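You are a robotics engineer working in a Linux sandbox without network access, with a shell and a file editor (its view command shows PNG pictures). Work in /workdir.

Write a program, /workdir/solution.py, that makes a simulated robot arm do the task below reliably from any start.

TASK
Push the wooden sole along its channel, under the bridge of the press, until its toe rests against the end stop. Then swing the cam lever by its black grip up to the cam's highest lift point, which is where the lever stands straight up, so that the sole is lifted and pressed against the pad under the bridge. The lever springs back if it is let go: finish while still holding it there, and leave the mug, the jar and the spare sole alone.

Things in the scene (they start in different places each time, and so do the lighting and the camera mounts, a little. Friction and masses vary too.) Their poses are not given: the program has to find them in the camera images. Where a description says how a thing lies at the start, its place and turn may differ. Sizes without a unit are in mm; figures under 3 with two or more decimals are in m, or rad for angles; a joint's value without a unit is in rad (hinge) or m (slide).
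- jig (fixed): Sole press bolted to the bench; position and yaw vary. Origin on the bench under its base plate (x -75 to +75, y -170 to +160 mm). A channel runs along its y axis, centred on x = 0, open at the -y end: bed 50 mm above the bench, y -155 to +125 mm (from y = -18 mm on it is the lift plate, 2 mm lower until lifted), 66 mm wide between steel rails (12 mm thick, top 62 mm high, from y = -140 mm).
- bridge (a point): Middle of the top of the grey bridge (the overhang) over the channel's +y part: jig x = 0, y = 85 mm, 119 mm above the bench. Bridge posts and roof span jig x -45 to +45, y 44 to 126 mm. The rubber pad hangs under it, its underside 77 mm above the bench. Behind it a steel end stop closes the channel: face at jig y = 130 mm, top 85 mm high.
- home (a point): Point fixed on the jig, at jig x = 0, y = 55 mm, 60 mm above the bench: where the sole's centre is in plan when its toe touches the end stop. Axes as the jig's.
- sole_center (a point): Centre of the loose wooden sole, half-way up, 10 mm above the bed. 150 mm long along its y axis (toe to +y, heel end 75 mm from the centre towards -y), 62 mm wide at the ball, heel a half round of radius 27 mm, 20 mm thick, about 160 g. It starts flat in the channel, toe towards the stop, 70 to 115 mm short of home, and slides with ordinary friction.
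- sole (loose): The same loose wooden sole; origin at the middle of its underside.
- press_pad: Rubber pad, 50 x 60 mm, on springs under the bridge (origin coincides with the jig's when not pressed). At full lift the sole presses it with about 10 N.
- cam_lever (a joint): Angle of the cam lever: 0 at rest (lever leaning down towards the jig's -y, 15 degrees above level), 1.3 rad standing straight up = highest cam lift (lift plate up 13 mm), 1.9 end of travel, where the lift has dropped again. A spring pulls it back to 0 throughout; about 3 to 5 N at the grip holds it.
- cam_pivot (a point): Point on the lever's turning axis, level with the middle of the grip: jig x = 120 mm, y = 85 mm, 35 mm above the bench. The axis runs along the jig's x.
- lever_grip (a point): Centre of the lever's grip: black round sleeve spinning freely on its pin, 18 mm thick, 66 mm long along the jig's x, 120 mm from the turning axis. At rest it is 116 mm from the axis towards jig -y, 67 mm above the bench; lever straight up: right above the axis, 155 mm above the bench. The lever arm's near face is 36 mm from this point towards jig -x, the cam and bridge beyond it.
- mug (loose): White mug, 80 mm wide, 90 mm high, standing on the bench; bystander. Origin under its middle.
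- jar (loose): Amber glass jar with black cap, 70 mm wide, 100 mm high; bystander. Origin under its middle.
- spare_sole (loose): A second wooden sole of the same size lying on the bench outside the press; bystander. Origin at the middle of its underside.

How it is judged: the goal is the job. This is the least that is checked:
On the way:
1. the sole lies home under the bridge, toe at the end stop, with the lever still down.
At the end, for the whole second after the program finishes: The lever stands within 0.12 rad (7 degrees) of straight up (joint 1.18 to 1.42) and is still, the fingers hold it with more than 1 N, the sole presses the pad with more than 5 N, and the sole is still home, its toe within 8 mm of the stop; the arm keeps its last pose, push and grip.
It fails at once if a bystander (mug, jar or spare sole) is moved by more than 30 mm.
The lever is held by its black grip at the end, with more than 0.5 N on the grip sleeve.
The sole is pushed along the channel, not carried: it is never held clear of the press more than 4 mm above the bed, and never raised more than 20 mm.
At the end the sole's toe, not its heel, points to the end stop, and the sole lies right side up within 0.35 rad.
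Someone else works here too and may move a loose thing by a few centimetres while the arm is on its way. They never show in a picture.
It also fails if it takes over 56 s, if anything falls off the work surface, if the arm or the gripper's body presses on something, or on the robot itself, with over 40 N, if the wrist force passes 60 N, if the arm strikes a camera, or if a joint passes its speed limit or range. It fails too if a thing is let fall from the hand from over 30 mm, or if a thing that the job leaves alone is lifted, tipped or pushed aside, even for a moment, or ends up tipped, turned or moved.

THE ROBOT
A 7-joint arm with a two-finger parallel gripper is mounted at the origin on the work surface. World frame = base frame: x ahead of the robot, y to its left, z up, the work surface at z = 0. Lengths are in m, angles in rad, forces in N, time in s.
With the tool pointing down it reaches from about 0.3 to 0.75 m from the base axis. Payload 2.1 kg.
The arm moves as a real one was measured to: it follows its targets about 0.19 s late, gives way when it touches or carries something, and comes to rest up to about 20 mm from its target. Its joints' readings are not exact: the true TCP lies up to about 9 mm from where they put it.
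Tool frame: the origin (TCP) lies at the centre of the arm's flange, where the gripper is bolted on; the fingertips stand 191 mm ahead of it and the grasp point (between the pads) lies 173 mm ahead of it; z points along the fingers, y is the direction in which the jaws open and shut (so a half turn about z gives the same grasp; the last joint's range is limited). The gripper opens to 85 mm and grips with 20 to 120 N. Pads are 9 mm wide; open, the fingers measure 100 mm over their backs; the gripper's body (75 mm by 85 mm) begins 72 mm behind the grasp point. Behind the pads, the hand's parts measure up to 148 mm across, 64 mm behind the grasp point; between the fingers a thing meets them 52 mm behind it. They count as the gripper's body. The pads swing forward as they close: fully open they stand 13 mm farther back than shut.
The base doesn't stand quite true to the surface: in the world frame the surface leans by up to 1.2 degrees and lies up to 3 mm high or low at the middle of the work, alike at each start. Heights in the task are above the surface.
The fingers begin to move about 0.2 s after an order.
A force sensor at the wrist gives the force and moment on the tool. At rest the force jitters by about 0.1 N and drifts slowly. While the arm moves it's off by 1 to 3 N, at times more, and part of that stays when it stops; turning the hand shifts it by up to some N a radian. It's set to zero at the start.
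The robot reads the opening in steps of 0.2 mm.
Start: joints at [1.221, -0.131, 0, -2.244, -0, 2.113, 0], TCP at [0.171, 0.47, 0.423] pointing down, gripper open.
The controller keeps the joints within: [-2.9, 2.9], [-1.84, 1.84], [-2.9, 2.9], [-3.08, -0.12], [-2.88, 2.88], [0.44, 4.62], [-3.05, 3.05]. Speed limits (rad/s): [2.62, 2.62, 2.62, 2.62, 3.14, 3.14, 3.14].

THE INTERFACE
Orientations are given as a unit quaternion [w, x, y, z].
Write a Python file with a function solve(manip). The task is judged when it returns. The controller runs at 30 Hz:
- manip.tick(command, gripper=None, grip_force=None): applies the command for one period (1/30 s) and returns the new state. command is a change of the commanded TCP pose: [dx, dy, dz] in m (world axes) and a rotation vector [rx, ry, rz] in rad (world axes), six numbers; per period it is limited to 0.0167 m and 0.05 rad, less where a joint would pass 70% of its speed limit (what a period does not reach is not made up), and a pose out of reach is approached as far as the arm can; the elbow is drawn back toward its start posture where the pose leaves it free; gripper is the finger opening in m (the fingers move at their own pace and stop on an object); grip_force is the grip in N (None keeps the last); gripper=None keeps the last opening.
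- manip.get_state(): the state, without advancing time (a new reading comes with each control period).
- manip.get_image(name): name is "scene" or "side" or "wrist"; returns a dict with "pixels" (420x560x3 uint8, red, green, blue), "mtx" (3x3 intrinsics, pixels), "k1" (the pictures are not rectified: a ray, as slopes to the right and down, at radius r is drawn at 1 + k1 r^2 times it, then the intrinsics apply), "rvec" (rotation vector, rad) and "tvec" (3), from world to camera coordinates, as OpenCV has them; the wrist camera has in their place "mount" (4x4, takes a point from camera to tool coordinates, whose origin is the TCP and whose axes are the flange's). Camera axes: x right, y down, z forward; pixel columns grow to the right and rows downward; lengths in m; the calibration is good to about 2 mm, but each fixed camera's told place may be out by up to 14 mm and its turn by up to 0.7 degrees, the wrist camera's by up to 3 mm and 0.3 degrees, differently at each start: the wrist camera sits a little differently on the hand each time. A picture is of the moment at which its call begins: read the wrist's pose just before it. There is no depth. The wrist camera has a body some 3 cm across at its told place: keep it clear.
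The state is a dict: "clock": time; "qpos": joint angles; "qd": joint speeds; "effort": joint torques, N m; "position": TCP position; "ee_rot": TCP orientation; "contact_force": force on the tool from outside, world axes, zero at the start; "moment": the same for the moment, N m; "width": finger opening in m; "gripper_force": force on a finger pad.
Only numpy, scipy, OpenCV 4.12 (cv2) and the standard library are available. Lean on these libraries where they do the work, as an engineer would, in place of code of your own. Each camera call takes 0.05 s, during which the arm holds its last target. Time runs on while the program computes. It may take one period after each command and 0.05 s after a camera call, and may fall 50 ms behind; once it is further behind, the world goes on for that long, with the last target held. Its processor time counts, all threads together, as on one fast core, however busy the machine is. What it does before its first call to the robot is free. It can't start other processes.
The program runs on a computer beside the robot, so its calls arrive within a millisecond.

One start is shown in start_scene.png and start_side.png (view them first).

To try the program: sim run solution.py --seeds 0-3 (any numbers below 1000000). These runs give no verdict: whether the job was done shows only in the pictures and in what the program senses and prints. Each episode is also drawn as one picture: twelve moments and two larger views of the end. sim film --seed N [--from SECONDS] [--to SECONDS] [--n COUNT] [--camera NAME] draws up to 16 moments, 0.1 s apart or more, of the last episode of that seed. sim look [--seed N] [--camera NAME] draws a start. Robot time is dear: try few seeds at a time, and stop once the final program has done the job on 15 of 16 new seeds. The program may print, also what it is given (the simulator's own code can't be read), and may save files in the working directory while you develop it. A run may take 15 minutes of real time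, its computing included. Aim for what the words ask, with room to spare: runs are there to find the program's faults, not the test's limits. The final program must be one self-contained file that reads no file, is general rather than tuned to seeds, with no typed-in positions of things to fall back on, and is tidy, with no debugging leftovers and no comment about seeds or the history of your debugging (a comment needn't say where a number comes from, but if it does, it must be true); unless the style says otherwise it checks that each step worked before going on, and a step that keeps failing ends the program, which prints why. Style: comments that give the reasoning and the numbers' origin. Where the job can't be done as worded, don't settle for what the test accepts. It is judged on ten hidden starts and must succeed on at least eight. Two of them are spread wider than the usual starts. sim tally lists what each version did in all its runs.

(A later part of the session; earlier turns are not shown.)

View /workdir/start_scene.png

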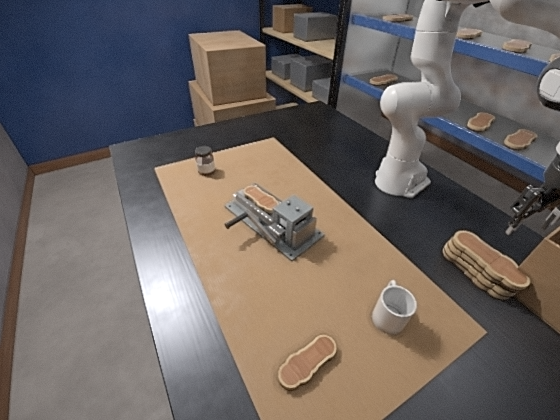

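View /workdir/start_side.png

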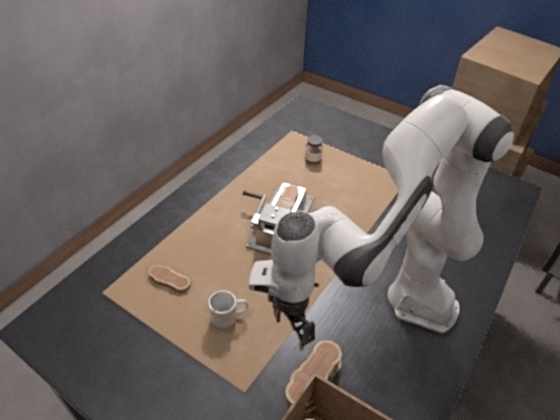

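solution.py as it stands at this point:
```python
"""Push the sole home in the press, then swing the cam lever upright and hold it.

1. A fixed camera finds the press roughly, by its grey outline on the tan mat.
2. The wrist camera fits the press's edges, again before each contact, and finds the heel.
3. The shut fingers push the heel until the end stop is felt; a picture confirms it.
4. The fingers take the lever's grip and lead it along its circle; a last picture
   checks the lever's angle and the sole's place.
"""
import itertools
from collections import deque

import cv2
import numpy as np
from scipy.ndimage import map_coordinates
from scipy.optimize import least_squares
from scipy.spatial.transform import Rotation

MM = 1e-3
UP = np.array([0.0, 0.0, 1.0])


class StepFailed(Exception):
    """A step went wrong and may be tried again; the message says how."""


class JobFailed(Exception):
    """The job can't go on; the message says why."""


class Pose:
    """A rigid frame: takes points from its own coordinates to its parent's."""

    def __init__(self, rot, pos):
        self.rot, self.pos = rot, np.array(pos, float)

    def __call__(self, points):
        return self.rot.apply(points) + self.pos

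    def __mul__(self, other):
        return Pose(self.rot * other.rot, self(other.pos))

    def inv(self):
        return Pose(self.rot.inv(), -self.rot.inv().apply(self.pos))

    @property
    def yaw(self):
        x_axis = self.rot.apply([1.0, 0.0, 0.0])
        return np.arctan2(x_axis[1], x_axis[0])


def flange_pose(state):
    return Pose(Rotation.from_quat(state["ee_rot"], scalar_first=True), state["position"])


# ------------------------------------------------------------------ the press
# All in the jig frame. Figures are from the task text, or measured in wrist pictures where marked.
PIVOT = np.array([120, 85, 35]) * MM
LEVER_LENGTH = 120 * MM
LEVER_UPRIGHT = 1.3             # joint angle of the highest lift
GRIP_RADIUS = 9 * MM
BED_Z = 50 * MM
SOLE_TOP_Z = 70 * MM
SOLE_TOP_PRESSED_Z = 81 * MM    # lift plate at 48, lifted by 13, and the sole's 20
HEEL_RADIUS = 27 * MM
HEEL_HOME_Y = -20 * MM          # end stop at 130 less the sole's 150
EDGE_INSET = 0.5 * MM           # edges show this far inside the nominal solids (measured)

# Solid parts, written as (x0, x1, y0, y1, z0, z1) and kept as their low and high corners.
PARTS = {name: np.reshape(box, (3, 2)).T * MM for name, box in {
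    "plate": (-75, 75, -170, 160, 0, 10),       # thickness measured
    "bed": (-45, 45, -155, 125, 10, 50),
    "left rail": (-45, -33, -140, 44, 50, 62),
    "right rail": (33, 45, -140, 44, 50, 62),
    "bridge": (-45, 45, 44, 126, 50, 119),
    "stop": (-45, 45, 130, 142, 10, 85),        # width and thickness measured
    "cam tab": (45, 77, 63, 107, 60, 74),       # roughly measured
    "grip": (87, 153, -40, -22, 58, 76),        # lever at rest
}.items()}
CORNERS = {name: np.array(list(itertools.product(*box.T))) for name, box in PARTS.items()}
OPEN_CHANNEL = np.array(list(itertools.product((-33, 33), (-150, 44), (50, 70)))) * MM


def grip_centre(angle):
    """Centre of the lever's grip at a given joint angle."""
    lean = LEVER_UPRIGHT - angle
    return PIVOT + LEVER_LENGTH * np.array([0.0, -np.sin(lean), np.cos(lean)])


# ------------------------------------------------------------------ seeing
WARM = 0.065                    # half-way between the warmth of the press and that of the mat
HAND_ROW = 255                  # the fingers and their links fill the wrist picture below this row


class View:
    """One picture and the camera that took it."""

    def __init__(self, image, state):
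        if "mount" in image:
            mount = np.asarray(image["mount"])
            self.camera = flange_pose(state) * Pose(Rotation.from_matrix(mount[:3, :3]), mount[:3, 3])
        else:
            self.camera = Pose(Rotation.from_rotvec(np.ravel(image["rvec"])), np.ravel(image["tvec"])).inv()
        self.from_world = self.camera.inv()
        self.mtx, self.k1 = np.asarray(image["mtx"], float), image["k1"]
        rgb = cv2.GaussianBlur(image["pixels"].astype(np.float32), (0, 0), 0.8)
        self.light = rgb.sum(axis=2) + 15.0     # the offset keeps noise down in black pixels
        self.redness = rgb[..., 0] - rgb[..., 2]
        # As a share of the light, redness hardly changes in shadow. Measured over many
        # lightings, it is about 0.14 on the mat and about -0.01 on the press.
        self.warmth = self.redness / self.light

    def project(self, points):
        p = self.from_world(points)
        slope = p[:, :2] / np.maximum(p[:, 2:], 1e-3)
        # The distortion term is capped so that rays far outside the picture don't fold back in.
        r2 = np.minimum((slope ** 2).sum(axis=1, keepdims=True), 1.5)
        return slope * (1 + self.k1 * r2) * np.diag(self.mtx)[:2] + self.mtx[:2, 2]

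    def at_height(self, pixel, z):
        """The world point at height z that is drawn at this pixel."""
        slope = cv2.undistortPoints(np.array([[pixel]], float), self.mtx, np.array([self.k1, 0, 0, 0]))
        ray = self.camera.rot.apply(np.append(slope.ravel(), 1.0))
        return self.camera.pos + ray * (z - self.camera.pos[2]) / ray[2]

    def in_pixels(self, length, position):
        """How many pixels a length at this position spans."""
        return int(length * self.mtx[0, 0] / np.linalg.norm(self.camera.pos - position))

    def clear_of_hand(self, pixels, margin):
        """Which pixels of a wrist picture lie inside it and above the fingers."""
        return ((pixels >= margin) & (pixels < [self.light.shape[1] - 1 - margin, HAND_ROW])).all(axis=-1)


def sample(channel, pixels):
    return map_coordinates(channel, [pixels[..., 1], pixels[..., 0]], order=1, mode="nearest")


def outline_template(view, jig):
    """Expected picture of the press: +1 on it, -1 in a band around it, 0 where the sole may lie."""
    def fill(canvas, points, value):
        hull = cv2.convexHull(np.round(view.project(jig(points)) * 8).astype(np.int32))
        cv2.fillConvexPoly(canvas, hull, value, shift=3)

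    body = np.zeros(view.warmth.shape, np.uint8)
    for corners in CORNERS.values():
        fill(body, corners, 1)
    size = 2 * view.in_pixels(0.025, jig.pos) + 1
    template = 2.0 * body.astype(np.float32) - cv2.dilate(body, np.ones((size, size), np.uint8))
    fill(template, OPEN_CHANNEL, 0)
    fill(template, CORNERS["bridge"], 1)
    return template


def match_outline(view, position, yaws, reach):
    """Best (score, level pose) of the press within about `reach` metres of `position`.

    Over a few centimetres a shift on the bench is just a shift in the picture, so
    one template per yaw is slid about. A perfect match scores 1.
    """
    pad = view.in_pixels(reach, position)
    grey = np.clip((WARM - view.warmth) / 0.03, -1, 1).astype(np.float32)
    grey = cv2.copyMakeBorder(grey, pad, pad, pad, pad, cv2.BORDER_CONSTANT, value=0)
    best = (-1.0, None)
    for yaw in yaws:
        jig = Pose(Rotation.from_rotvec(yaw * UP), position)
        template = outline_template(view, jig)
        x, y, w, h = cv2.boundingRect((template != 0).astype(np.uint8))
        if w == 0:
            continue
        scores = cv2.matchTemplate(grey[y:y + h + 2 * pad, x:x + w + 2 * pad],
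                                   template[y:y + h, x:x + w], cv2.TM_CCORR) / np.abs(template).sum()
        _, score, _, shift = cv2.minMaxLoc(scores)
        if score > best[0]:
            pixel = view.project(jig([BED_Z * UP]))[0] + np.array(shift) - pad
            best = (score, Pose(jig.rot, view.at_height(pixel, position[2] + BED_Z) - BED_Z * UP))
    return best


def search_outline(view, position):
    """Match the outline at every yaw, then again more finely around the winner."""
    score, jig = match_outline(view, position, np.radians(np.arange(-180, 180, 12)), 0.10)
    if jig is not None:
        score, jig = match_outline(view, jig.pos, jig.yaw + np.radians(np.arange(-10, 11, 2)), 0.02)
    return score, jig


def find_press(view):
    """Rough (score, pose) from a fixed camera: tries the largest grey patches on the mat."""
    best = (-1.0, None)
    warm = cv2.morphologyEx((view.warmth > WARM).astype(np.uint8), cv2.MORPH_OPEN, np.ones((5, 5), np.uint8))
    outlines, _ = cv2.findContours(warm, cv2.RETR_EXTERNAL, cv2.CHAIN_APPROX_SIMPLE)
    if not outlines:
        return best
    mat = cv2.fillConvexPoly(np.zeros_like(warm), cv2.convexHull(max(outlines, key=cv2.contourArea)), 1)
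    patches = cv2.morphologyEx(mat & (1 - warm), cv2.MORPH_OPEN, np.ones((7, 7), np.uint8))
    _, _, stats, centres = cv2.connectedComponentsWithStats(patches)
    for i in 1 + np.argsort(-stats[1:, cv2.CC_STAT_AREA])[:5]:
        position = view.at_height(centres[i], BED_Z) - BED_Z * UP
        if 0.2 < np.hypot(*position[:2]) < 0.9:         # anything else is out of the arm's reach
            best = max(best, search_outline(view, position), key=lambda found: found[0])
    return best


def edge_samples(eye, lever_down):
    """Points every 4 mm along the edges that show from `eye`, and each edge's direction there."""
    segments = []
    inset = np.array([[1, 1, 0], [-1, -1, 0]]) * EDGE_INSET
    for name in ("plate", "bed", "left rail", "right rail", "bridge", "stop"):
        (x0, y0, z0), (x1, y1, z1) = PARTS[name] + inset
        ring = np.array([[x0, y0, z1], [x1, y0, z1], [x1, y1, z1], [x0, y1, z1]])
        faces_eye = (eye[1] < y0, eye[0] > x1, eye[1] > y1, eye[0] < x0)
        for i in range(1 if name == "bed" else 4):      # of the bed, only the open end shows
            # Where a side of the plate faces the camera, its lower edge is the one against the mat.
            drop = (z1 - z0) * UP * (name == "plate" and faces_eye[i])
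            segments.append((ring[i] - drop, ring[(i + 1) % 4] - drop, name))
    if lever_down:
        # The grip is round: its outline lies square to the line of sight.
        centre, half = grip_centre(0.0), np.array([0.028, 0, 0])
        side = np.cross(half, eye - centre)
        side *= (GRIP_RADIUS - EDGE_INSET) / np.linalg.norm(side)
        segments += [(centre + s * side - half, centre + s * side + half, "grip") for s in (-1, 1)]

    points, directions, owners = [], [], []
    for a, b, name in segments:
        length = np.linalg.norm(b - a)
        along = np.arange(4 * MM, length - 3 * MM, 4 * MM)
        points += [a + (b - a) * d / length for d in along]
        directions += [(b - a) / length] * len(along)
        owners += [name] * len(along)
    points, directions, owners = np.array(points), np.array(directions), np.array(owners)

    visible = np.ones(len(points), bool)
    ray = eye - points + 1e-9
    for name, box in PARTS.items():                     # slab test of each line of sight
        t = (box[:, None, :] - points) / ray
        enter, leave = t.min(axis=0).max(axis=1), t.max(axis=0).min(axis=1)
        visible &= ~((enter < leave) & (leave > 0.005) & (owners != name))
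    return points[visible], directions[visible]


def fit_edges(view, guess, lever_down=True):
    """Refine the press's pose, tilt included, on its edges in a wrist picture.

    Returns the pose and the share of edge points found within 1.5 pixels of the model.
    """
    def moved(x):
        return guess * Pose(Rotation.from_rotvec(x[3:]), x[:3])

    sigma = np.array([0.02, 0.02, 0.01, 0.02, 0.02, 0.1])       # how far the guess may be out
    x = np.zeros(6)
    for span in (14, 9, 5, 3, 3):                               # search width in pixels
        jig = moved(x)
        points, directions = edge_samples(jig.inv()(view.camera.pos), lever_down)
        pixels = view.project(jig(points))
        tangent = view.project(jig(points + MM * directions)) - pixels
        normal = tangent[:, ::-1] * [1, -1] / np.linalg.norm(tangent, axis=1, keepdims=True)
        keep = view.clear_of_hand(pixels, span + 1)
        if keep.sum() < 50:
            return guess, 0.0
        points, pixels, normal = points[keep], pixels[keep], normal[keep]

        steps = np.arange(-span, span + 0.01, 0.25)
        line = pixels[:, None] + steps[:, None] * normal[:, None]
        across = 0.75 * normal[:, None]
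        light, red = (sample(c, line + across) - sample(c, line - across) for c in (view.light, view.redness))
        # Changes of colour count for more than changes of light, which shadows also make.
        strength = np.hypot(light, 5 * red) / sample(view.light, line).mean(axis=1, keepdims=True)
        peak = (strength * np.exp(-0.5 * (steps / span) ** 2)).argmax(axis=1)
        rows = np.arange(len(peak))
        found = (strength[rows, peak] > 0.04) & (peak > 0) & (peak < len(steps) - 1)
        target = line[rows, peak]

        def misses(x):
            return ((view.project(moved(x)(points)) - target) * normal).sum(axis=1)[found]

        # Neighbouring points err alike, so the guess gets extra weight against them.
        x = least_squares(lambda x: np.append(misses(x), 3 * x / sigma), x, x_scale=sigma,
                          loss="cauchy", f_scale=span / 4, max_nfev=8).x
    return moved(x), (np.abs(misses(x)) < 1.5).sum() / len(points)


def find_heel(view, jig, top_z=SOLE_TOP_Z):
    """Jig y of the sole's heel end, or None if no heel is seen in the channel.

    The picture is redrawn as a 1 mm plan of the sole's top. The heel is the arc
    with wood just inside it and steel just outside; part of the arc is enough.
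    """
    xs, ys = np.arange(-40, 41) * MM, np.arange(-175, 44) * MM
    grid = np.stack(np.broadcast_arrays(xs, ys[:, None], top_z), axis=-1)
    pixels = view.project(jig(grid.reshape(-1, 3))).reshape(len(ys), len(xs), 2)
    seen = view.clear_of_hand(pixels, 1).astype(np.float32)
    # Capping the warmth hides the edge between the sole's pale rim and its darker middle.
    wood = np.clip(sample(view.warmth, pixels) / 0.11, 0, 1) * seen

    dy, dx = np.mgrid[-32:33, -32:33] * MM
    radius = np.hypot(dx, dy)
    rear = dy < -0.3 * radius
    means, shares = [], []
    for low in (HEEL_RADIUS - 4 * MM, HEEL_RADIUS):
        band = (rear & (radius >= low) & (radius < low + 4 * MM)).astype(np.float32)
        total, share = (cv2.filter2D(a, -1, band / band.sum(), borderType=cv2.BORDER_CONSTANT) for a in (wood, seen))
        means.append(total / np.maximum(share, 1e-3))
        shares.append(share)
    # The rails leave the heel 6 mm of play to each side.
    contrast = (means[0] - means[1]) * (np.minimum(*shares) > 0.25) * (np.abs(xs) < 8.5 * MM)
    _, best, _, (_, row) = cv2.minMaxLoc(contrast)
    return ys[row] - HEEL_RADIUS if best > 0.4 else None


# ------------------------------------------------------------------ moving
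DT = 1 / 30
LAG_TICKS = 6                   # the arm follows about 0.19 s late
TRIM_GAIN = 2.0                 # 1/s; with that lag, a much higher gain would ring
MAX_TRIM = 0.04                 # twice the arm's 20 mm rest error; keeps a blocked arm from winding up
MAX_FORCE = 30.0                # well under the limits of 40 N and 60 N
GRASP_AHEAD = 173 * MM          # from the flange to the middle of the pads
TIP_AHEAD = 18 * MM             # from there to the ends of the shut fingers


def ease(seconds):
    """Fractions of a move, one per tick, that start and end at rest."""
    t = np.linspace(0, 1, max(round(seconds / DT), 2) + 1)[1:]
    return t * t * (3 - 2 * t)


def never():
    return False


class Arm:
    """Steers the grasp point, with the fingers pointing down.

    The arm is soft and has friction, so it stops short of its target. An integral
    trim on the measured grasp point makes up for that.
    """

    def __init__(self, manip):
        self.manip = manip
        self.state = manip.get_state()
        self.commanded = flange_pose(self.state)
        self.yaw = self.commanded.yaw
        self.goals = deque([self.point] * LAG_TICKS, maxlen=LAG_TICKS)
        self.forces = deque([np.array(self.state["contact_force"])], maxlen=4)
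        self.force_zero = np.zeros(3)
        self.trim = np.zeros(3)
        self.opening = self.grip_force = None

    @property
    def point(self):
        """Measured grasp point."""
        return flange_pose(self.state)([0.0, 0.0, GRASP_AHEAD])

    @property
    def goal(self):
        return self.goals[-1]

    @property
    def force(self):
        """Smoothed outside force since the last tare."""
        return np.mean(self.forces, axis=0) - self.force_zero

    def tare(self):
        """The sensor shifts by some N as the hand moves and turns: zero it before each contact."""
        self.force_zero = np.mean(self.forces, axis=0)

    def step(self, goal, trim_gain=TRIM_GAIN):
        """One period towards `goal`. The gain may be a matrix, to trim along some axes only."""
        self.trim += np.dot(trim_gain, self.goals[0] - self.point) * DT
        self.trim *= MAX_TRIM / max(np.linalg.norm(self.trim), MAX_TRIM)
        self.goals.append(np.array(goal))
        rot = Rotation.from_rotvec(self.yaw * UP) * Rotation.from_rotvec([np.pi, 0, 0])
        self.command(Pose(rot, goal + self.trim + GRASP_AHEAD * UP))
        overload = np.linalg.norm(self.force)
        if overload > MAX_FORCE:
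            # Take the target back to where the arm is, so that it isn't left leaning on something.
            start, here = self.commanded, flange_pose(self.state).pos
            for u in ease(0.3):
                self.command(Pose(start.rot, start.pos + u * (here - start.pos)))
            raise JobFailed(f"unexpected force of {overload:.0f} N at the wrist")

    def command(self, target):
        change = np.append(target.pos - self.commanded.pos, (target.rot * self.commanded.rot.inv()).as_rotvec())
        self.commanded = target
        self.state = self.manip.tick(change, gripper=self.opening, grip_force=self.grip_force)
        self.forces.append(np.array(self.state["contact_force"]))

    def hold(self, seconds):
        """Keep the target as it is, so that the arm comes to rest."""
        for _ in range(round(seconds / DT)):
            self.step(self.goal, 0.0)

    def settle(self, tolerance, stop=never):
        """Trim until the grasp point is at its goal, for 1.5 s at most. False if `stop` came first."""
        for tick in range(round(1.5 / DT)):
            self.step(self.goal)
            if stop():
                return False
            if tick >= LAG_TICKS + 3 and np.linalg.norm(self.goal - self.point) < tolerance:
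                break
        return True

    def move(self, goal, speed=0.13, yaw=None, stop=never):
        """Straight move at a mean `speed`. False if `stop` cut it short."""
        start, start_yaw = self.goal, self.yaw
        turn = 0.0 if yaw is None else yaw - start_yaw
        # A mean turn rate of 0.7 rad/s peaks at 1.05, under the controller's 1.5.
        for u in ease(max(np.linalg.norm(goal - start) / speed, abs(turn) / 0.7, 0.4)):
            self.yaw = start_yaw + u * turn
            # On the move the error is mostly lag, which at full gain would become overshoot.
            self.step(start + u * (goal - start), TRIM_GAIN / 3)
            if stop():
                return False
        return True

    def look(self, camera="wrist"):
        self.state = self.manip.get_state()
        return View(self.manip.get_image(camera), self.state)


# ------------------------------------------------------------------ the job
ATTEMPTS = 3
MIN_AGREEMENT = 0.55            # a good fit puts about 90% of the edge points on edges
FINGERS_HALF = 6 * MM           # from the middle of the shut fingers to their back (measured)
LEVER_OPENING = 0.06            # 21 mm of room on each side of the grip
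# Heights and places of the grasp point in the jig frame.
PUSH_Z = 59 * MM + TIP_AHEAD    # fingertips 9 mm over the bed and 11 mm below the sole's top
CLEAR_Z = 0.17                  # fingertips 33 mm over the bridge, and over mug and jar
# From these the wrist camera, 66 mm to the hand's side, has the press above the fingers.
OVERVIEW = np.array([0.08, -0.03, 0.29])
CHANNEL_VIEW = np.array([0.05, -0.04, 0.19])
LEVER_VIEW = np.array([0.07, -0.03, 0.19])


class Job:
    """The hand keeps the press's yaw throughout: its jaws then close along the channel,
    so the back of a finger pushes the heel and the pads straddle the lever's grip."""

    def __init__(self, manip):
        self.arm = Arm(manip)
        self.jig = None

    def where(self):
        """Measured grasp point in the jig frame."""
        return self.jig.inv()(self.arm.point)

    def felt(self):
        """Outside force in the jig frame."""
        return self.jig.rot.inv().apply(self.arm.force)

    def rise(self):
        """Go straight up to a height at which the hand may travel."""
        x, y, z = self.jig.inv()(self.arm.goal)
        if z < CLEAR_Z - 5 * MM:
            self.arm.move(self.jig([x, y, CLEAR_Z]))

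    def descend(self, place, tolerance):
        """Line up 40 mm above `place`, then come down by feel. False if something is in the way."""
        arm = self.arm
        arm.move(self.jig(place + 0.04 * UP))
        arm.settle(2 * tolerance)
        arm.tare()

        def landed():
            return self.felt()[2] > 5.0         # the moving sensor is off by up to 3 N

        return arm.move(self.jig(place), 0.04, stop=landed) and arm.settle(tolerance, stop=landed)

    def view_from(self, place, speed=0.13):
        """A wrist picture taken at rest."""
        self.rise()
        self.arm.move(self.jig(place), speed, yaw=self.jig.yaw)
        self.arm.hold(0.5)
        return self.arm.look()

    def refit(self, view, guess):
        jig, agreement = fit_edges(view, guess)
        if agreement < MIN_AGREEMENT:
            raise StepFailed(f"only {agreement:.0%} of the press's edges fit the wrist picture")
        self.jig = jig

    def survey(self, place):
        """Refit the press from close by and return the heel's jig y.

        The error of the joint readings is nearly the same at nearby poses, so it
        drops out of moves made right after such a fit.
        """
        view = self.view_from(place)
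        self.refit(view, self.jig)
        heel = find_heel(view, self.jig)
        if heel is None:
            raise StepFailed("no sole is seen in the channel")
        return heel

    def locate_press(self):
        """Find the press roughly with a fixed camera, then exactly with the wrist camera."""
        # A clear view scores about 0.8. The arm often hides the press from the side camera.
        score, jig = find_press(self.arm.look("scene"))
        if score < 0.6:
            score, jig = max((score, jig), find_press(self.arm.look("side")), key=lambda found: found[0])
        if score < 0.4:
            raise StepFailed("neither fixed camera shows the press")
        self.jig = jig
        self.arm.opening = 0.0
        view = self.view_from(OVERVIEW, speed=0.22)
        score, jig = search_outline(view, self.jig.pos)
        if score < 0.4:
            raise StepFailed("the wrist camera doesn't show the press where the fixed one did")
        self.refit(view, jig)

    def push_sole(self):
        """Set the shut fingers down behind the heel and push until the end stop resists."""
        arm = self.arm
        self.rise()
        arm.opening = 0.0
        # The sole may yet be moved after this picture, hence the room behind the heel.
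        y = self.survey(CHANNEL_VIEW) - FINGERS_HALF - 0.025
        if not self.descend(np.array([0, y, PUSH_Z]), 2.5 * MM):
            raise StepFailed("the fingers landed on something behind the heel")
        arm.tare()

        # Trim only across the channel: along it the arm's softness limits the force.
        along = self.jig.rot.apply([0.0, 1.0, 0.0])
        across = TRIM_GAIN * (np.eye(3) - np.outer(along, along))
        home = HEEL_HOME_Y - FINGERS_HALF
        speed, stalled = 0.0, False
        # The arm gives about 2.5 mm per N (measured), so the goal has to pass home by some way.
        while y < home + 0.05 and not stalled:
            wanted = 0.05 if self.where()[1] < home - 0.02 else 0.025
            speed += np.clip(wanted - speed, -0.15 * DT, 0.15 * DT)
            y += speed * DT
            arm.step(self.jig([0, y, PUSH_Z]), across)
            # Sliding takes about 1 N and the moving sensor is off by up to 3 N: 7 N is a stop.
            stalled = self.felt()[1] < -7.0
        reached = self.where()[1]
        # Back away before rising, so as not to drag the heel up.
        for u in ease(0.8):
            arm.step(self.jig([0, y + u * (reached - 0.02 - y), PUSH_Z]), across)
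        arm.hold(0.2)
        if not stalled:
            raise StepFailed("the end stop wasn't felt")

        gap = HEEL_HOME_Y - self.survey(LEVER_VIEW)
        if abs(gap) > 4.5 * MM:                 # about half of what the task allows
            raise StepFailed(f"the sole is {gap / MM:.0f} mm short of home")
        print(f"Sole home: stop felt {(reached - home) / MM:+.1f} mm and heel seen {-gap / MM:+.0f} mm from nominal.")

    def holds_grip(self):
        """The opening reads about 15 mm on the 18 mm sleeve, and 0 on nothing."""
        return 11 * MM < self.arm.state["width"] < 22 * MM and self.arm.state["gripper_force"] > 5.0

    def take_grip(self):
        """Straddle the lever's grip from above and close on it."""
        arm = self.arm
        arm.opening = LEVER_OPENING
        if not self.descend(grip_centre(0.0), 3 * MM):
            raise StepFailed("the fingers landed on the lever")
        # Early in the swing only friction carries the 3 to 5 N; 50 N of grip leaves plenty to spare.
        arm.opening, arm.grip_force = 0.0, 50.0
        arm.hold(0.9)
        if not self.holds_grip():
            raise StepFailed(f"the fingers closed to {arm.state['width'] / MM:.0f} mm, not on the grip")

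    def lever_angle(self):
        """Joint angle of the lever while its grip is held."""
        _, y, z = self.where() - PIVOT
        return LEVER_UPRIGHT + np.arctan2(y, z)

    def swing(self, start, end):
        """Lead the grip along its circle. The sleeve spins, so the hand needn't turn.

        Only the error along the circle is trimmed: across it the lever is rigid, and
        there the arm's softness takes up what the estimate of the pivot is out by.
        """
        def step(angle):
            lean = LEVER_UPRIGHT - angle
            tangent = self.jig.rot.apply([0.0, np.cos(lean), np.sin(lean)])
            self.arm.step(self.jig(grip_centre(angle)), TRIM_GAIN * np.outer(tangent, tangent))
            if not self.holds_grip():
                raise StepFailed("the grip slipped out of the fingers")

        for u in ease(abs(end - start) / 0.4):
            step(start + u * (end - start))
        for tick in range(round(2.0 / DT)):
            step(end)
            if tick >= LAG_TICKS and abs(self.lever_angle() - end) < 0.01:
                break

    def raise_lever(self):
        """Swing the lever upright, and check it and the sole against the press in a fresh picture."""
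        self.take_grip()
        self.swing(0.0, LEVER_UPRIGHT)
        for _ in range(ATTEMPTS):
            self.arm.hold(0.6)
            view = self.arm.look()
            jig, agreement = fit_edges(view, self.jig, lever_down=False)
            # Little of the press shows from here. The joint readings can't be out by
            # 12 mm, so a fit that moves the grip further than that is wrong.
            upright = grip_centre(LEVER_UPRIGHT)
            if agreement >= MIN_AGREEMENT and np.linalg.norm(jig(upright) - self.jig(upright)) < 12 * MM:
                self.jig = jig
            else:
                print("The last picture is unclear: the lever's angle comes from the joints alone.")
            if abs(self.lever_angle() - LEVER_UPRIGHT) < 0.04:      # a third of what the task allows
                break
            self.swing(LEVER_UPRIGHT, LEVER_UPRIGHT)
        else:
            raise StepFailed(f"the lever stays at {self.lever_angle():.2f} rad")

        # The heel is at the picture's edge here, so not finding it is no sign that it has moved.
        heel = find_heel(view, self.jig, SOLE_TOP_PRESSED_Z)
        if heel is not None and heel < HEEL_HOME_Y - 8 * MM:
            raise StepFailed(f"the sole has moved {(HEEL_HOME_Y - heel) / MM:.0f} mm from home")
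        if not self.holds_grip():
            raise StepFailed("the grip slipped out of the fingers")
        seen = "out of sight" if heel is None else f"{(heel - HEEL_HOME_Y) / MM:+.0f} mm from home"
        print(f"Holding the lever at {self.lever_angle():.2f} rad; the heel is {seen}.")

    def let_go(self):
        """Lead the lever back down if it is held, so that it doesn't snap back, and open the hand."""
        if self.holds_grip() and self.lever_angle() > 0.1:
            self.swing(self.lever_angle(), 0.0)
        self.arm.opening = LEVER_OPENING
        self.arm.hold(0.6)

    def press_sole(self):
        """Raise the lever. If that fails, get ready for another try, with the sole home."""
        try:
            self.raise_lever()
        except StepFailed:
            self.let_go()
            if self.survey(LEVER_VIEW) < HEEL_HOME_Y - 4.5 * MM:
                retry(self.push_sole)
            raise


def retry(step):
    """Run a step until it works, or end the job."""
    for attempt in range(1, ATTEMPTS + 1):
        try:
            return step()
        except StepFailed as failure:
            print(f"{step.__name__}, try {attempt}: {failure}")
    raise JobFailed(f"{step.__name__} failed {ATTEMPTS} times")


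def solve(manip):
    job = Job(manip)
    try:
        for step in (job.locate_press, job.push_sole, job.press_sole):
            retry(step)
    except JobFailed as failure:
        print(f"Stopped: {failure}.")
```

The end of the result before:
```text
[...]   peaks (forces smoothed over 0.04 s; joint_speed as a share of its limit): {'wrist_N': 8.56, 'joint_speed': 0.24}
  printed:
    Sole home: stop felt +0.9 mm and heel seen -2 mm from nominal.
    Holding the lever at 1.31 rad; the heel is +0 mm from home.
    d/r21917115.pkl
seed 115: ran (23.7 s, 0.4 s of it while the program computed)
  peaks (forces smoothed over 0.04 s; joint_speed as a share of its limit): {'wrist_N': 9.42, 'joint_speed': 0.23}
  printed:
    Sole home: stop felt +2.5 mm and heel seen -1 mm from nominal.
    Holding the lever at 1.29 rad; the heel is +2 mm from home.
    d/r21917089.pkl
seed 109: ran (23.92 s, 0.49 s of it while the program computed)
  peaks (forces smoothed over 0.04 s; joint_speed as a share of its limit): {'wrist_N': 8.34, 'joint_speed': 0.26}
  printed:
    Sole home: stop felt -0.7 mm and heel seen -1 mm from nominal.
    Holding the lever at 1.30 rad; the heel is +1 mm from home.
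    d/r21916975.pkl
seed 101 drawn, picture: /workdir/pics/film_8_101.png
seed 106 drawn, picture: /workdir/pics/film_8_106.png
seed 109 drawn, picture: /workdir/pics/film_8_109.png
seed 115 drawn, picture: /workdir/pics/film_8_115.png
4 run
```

```bash
cd /workdir; python3 an.py d/r*.pkl
```

View /workdir/m.png

View /workdir/pics/film_8_115.png

```text
d/r21916975.pkl
 scene 0.87 [ 0.553  0.149 -0.   ] -0.07
 wrist 0.83
  q 0.93 [0.5586 0.1282 0.005 ] [-0.0155 -0.0199 -0.0558] -125 [ 83.7 -17.  281.3]
  q 0.94 [0.5579 0.1303 0.0041] [-0.0189 -0.0187 -0.0518] -126 [ 55.2 -41.6 185.6]
  q 0.94 [0.5586 0.13   0.0041] [-0.0191 -0.0214 -0.0527] -21 [ 69.4 -33.6 191.8]
  q 0.94 [0.5608 0.1303 0.0046] [-0.0155 -0.0281 -0.0534] -19 [124.2  85.  153.6]
  push x -5.4 7.3 tip z min 56.5 Fz max 0.8  endF [ 1.  -2.9 -6.3] w 0.015251 qd 0.0014
d/r21917089.pkl
 scene 0.8 [0.4093 0.0971 0.    ] 0.175
 wrist 0.89
  q 0.97 [ 0.4102  0.1056 -0.0011] [-0.0302 -0.0125  0.2153] -130 [ 78.5 -57.8 287.6]
  q 0.96 [ 0.4097  0.1089 -0.0015] [-0.0305 -0.0111  0.2191] -130 [ 47.4 -47.5 188.9]
  q 0.95 [ 0.4103  0.1085 -0.0013] [-0.0254 -0.0133  0.2196] -21 [ 68.9 -33.1 192.2]
  q 0.97 [0.413  0.1097 0.0041] [-0.0371 -0.0092  0.2178] -18 [120.4  84.1 153.4]
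  push x -1.2 2.8 tip z min 54.7 Fz max 0.7  endF [ 4.9 -2.9 -6.1] w 0.015402 qd 0.0071
d/r21917115.pkl
 scene 0.8 [ 0.4327 -0.2132  0.    ] 0.0
 wrist 0.8
  q 0.93 [ 0.439  -0.2122  0.0073] [-0.0333 -0.0093  0.0169] -131 [ 81.2 -50.6 277.9]
  q 0.96 [ 0.4399 -0.2096  0.0072] [-0.0371 -0.0111  0.0215] -131 [ 51.3 -48.7 185.8]
  q 0.96 [ 0.4405 -0.2103  0.0075] [-0.0378 -0.01    0.0214] -22 [ 67.7 -29.7 191.5]
  q 0.94 [ 0.4445 -0.2098  0.0114] [-0.0365 -0.0151  0.0246] -20 [121.4  86.  154. ]
  push x -3.0 3.3 tip z min 56.4 Fz max 0.7  endF [-2.2 -2.9 -2.1] w 0.015251 qd 0.0034
d/r21917192.pkl
 scene 0.86 [0.557  0.0844 0.    ] 0.07
 wrist 0.8
  q 0.89 [0.5597 0.0751 0.0045] [-0.0246 -0.0215  0.0932] -93 [ 88.3 -33.3 281.1]
  q 0.95 [0.5589 0.0781 0.0046] [-0.0238 -0.0187  0.0976] -93 [ 55.2 -43.3 184.7]
  q 0.93 [0.5596 0.0778 0.0048] [-0.0233 -0.0205  0.0971] -21 [ 65.7 -32.8 192.5]
  q 0.93 [0.5629 0.0786 0.0049] [-0.0179 -0.03    0.0954] -19 [123.6  85.5 155.4]
  push x -5.1 4.4 tip z min 55.1 Fz max 1.3  endF [ 1.2 -3.3 -4.7] w 0.0151 qd 0.0009
```

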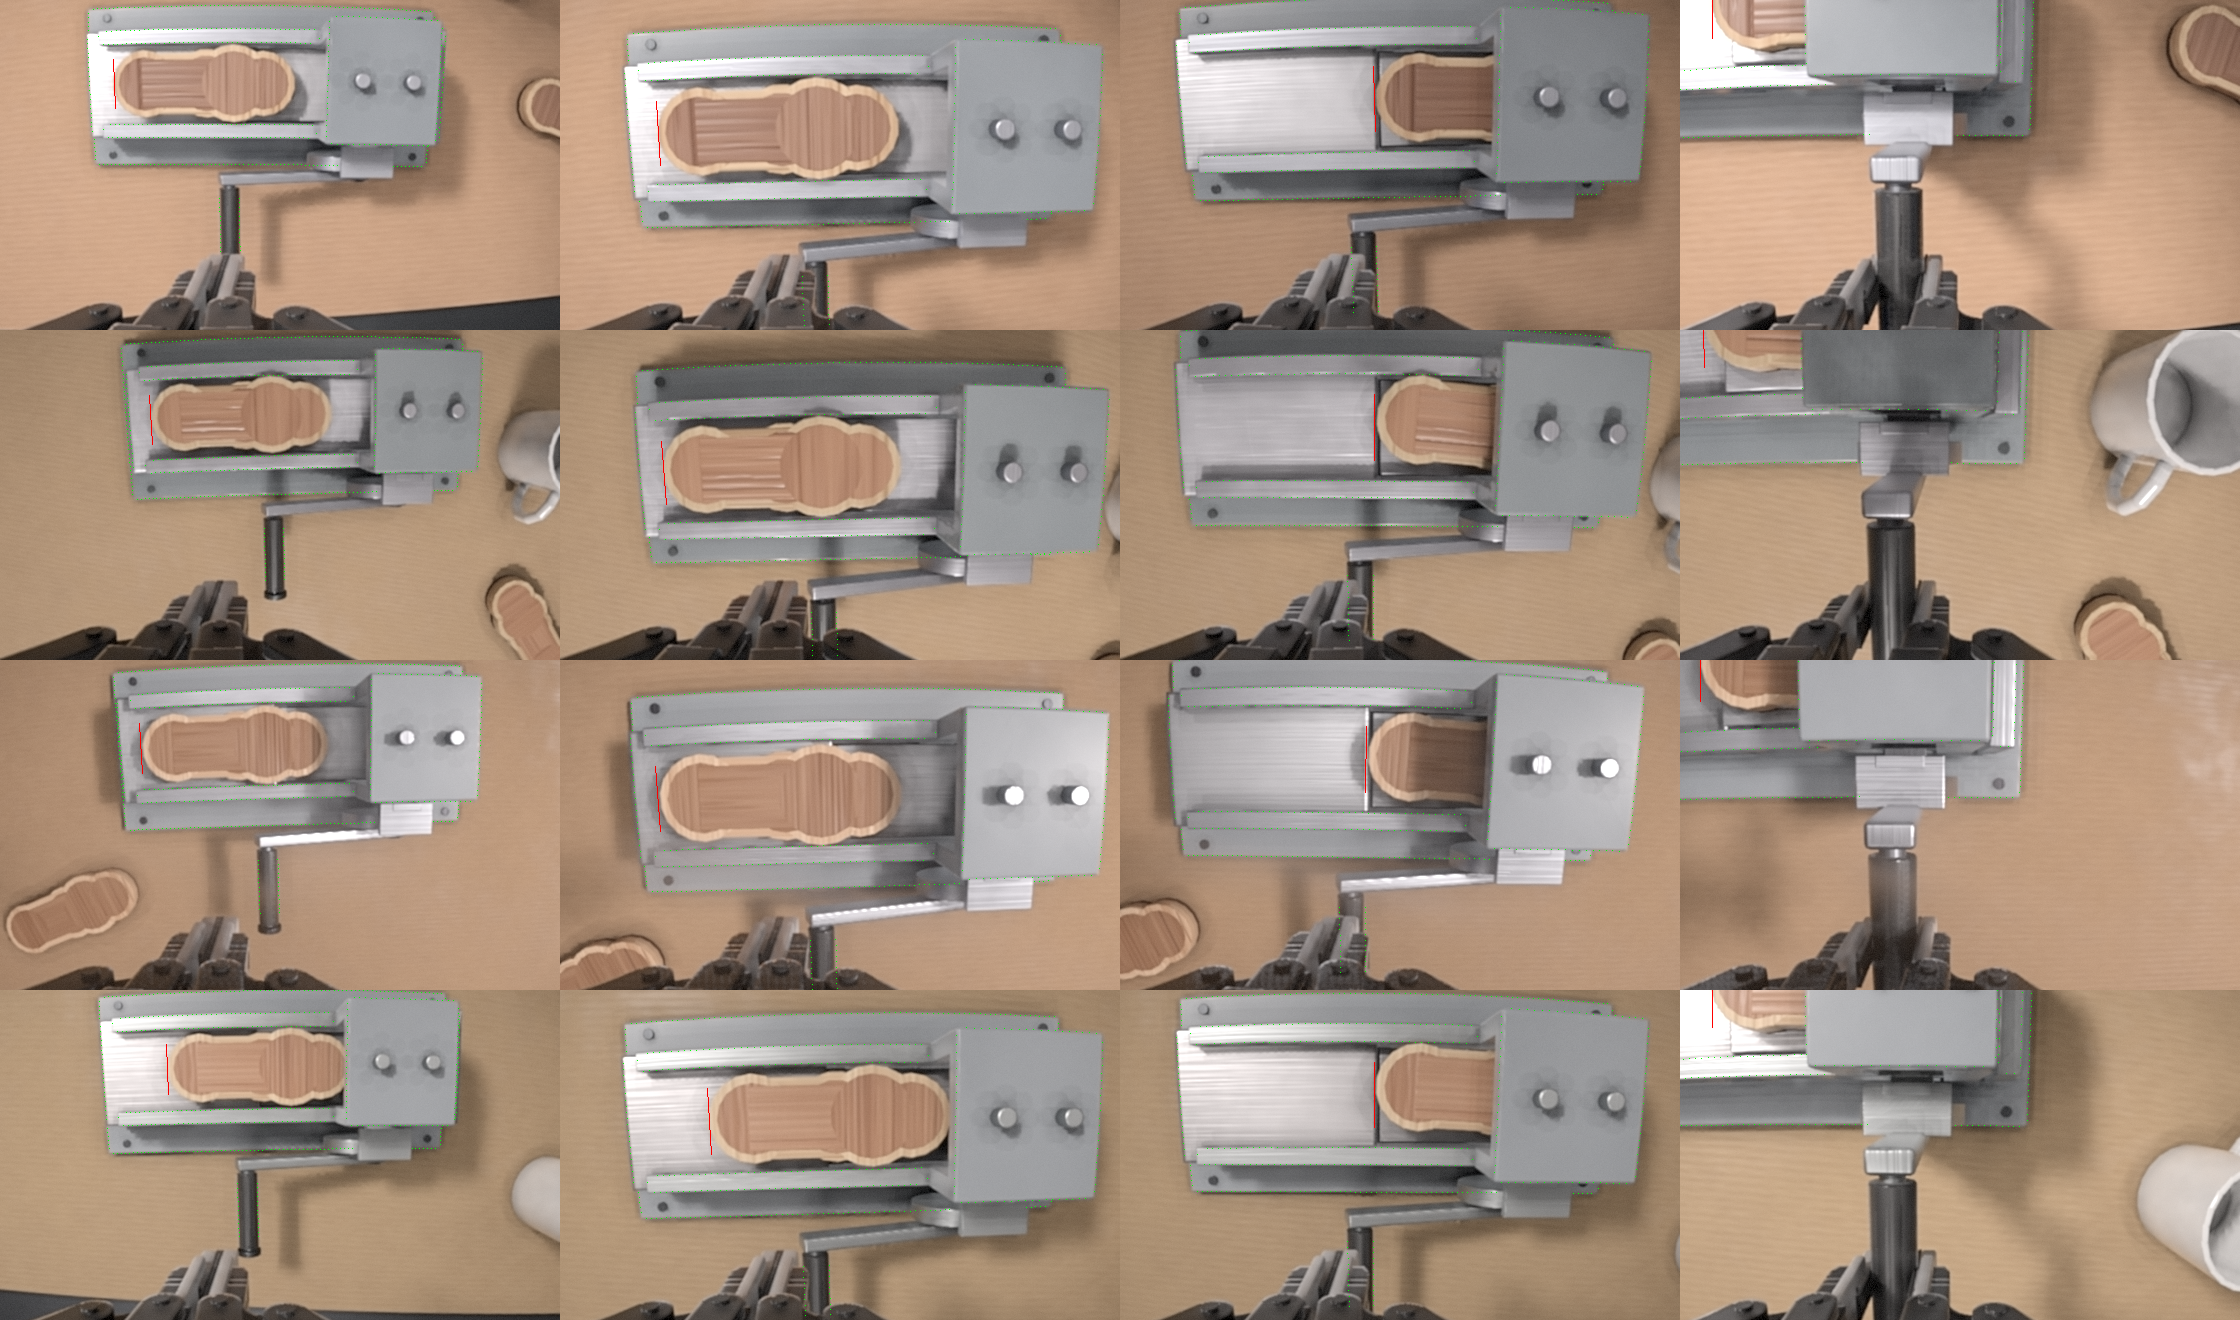

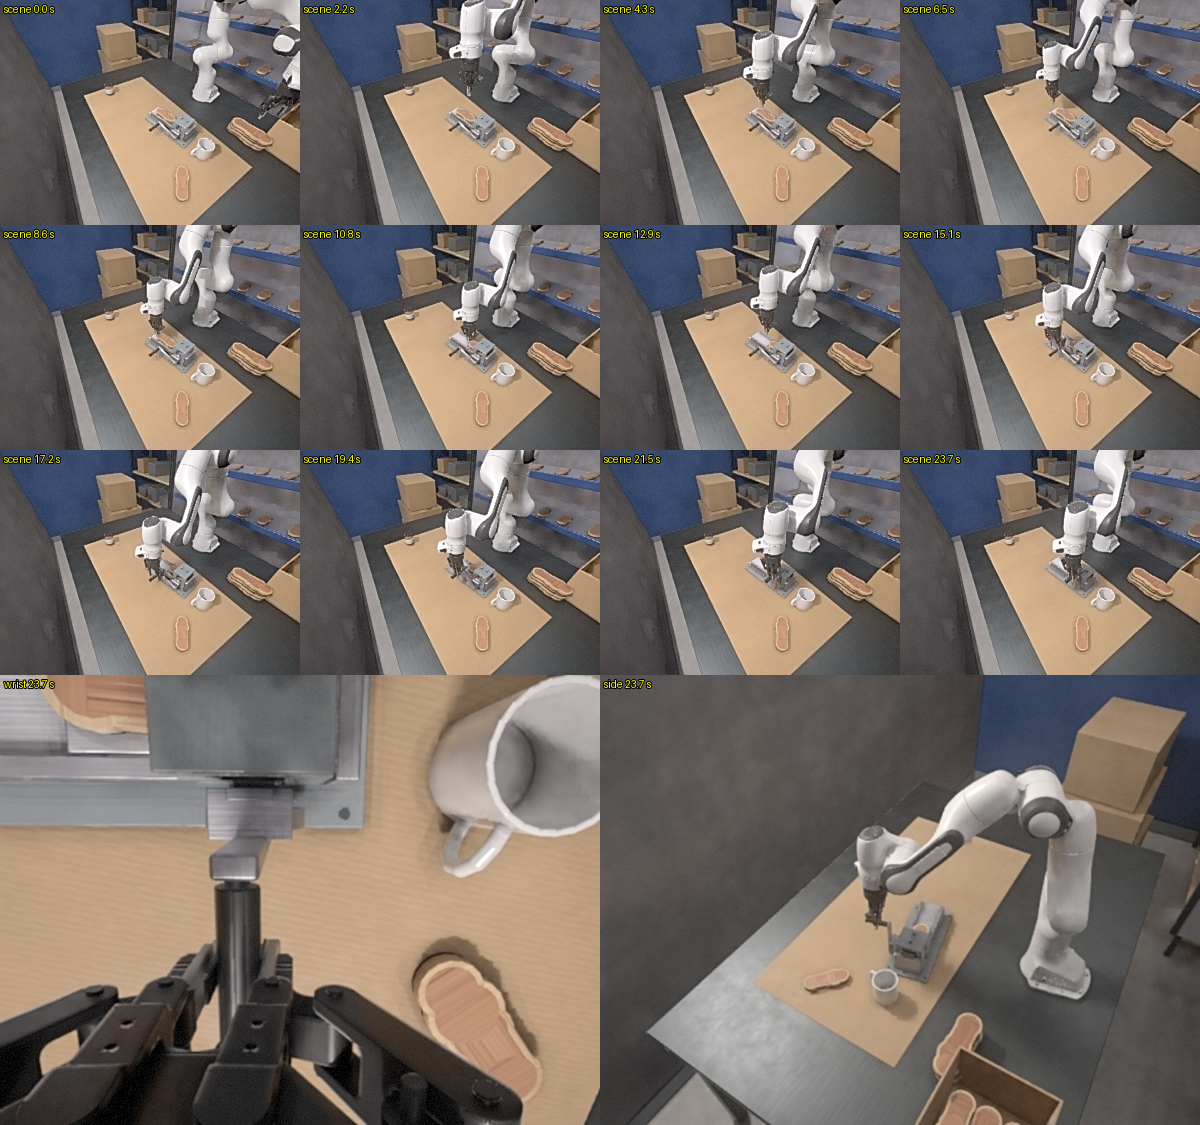

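```bash
cd /workdir; python3 - <<'E'
s=open('solution.py').read()
s=s.replace("LEVER_OPENING = 0.06 ","HOME_TOLERANCE = 5 * MM         # the task allows 8; the heel is seen to about 2\nLEVER_OPENING = 0.06 ")
s=s.replace("if abs(gap) > 4.5 * MM:                 # about half of what the task allows","if abs(gap) > HOME_TOLERANCE:")
s=s.replace("HEEL_HOME_Y - 4.5 * MM","HEEL_HOME_Y - HOME_TOLERANCE").replace("FINGERS_HALF - 0.025","FINGERS_HALF - 0.02")
s=s.replace("# The heel is at the picture's edge here, so not finding it is no sign that it has moved.","# The heel is at the picture's edge here: it is seen less exactly, so the task's whole\n        # 8 mm is allowed, and not finding it is no sign that it has moved.")
open('solution.py','w').write(s)
E
cat > inject.py <<'E'

_fh = find_heel; _n = [0, 0]
def find_heel(v, j, top_z=SOLE_TOP_Z):
    h = _fh(v, j, top_z)
    if top_z == SOLE_TOP_Z:
        _n[0] += 1
        if _n[0] == 1: return h + 0.045
    else:
        _n[1] += 1
        if _n[1] == 1: return h - 0.03
    return h
E
mv d/r* old/; cat solution.py inject.py dev_tail.py > dev.py; sim run dev.py --seeds 2; python3 an.py d/r*.pkl
```

```text
seed 2: ran (41.23 s, 0.52 s of it while the program computed)
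  peaks (forces smoothed over 0.04 s; joint_speed as a share of its limit): {'wrist_N': 15.81, 'joint_speed': 0.22}
  printed:
    push_sole, try 1: the fingers landed on something behind the heel
    Sole home: stop felt +0.8 mm and heel seen -2 mm from nominal.
    press_sole, try 1: the sole has moved 30 mm from home
    Holding the lever at 1.30 rad; the heel is -1 mm from home.
    d/r21923889.pkl
seed 2 drawn, picture: /workdir/pics/film_9_2.png
1 run
d/r21923889.pkl
 scene 0.78 [0.4443 0.0833 0.    ] -0.209
 wrist 0.85
  q 0.86 [0.4533 0.0586 0.0025] [-0.0248 -0.0238 -0.1877] -104 [ 76.6 -22.7 284. ]
  q 0.92 [0.4522 0.0608 0.0017] [-0.0261 -0.0179 -0.1839] -104 [ 50.3 -46.6 189.2]
  q 0.95 [0.4524 0.0609 0.002 ] [-0.0267 -0.0175 -0.1837] -104 [ 49.  -44.7 189.3]
  q 0.94 [0.4526 0.0603 0.0018] [-0.0274 -0.0214 -0.1844] -22 [ 71.3 -32.3 191.6]
  q 0.92 [0.4549 0.0605 0.0035] [-0.0204 -0.0237 -0.1822] -20 [122.6  85.7 153. ]
  q 0.93 [0.4525 0.0601 0.0019] [-0.025  -0.024  -0.1839] -22 [ 77.3 -31.7 194.4]
  q 0.92 [0.4549 0.0604 0.0031] [-0.0191 -0.0236 -0.1814] -21 [122.3  85.6 155.8]
  push x -3.6 6.8 tip z min 56.5 Fz max 0.4  endF [ 1.1 -3.3 -5.4] w 0.015251 qd 0.0022
```

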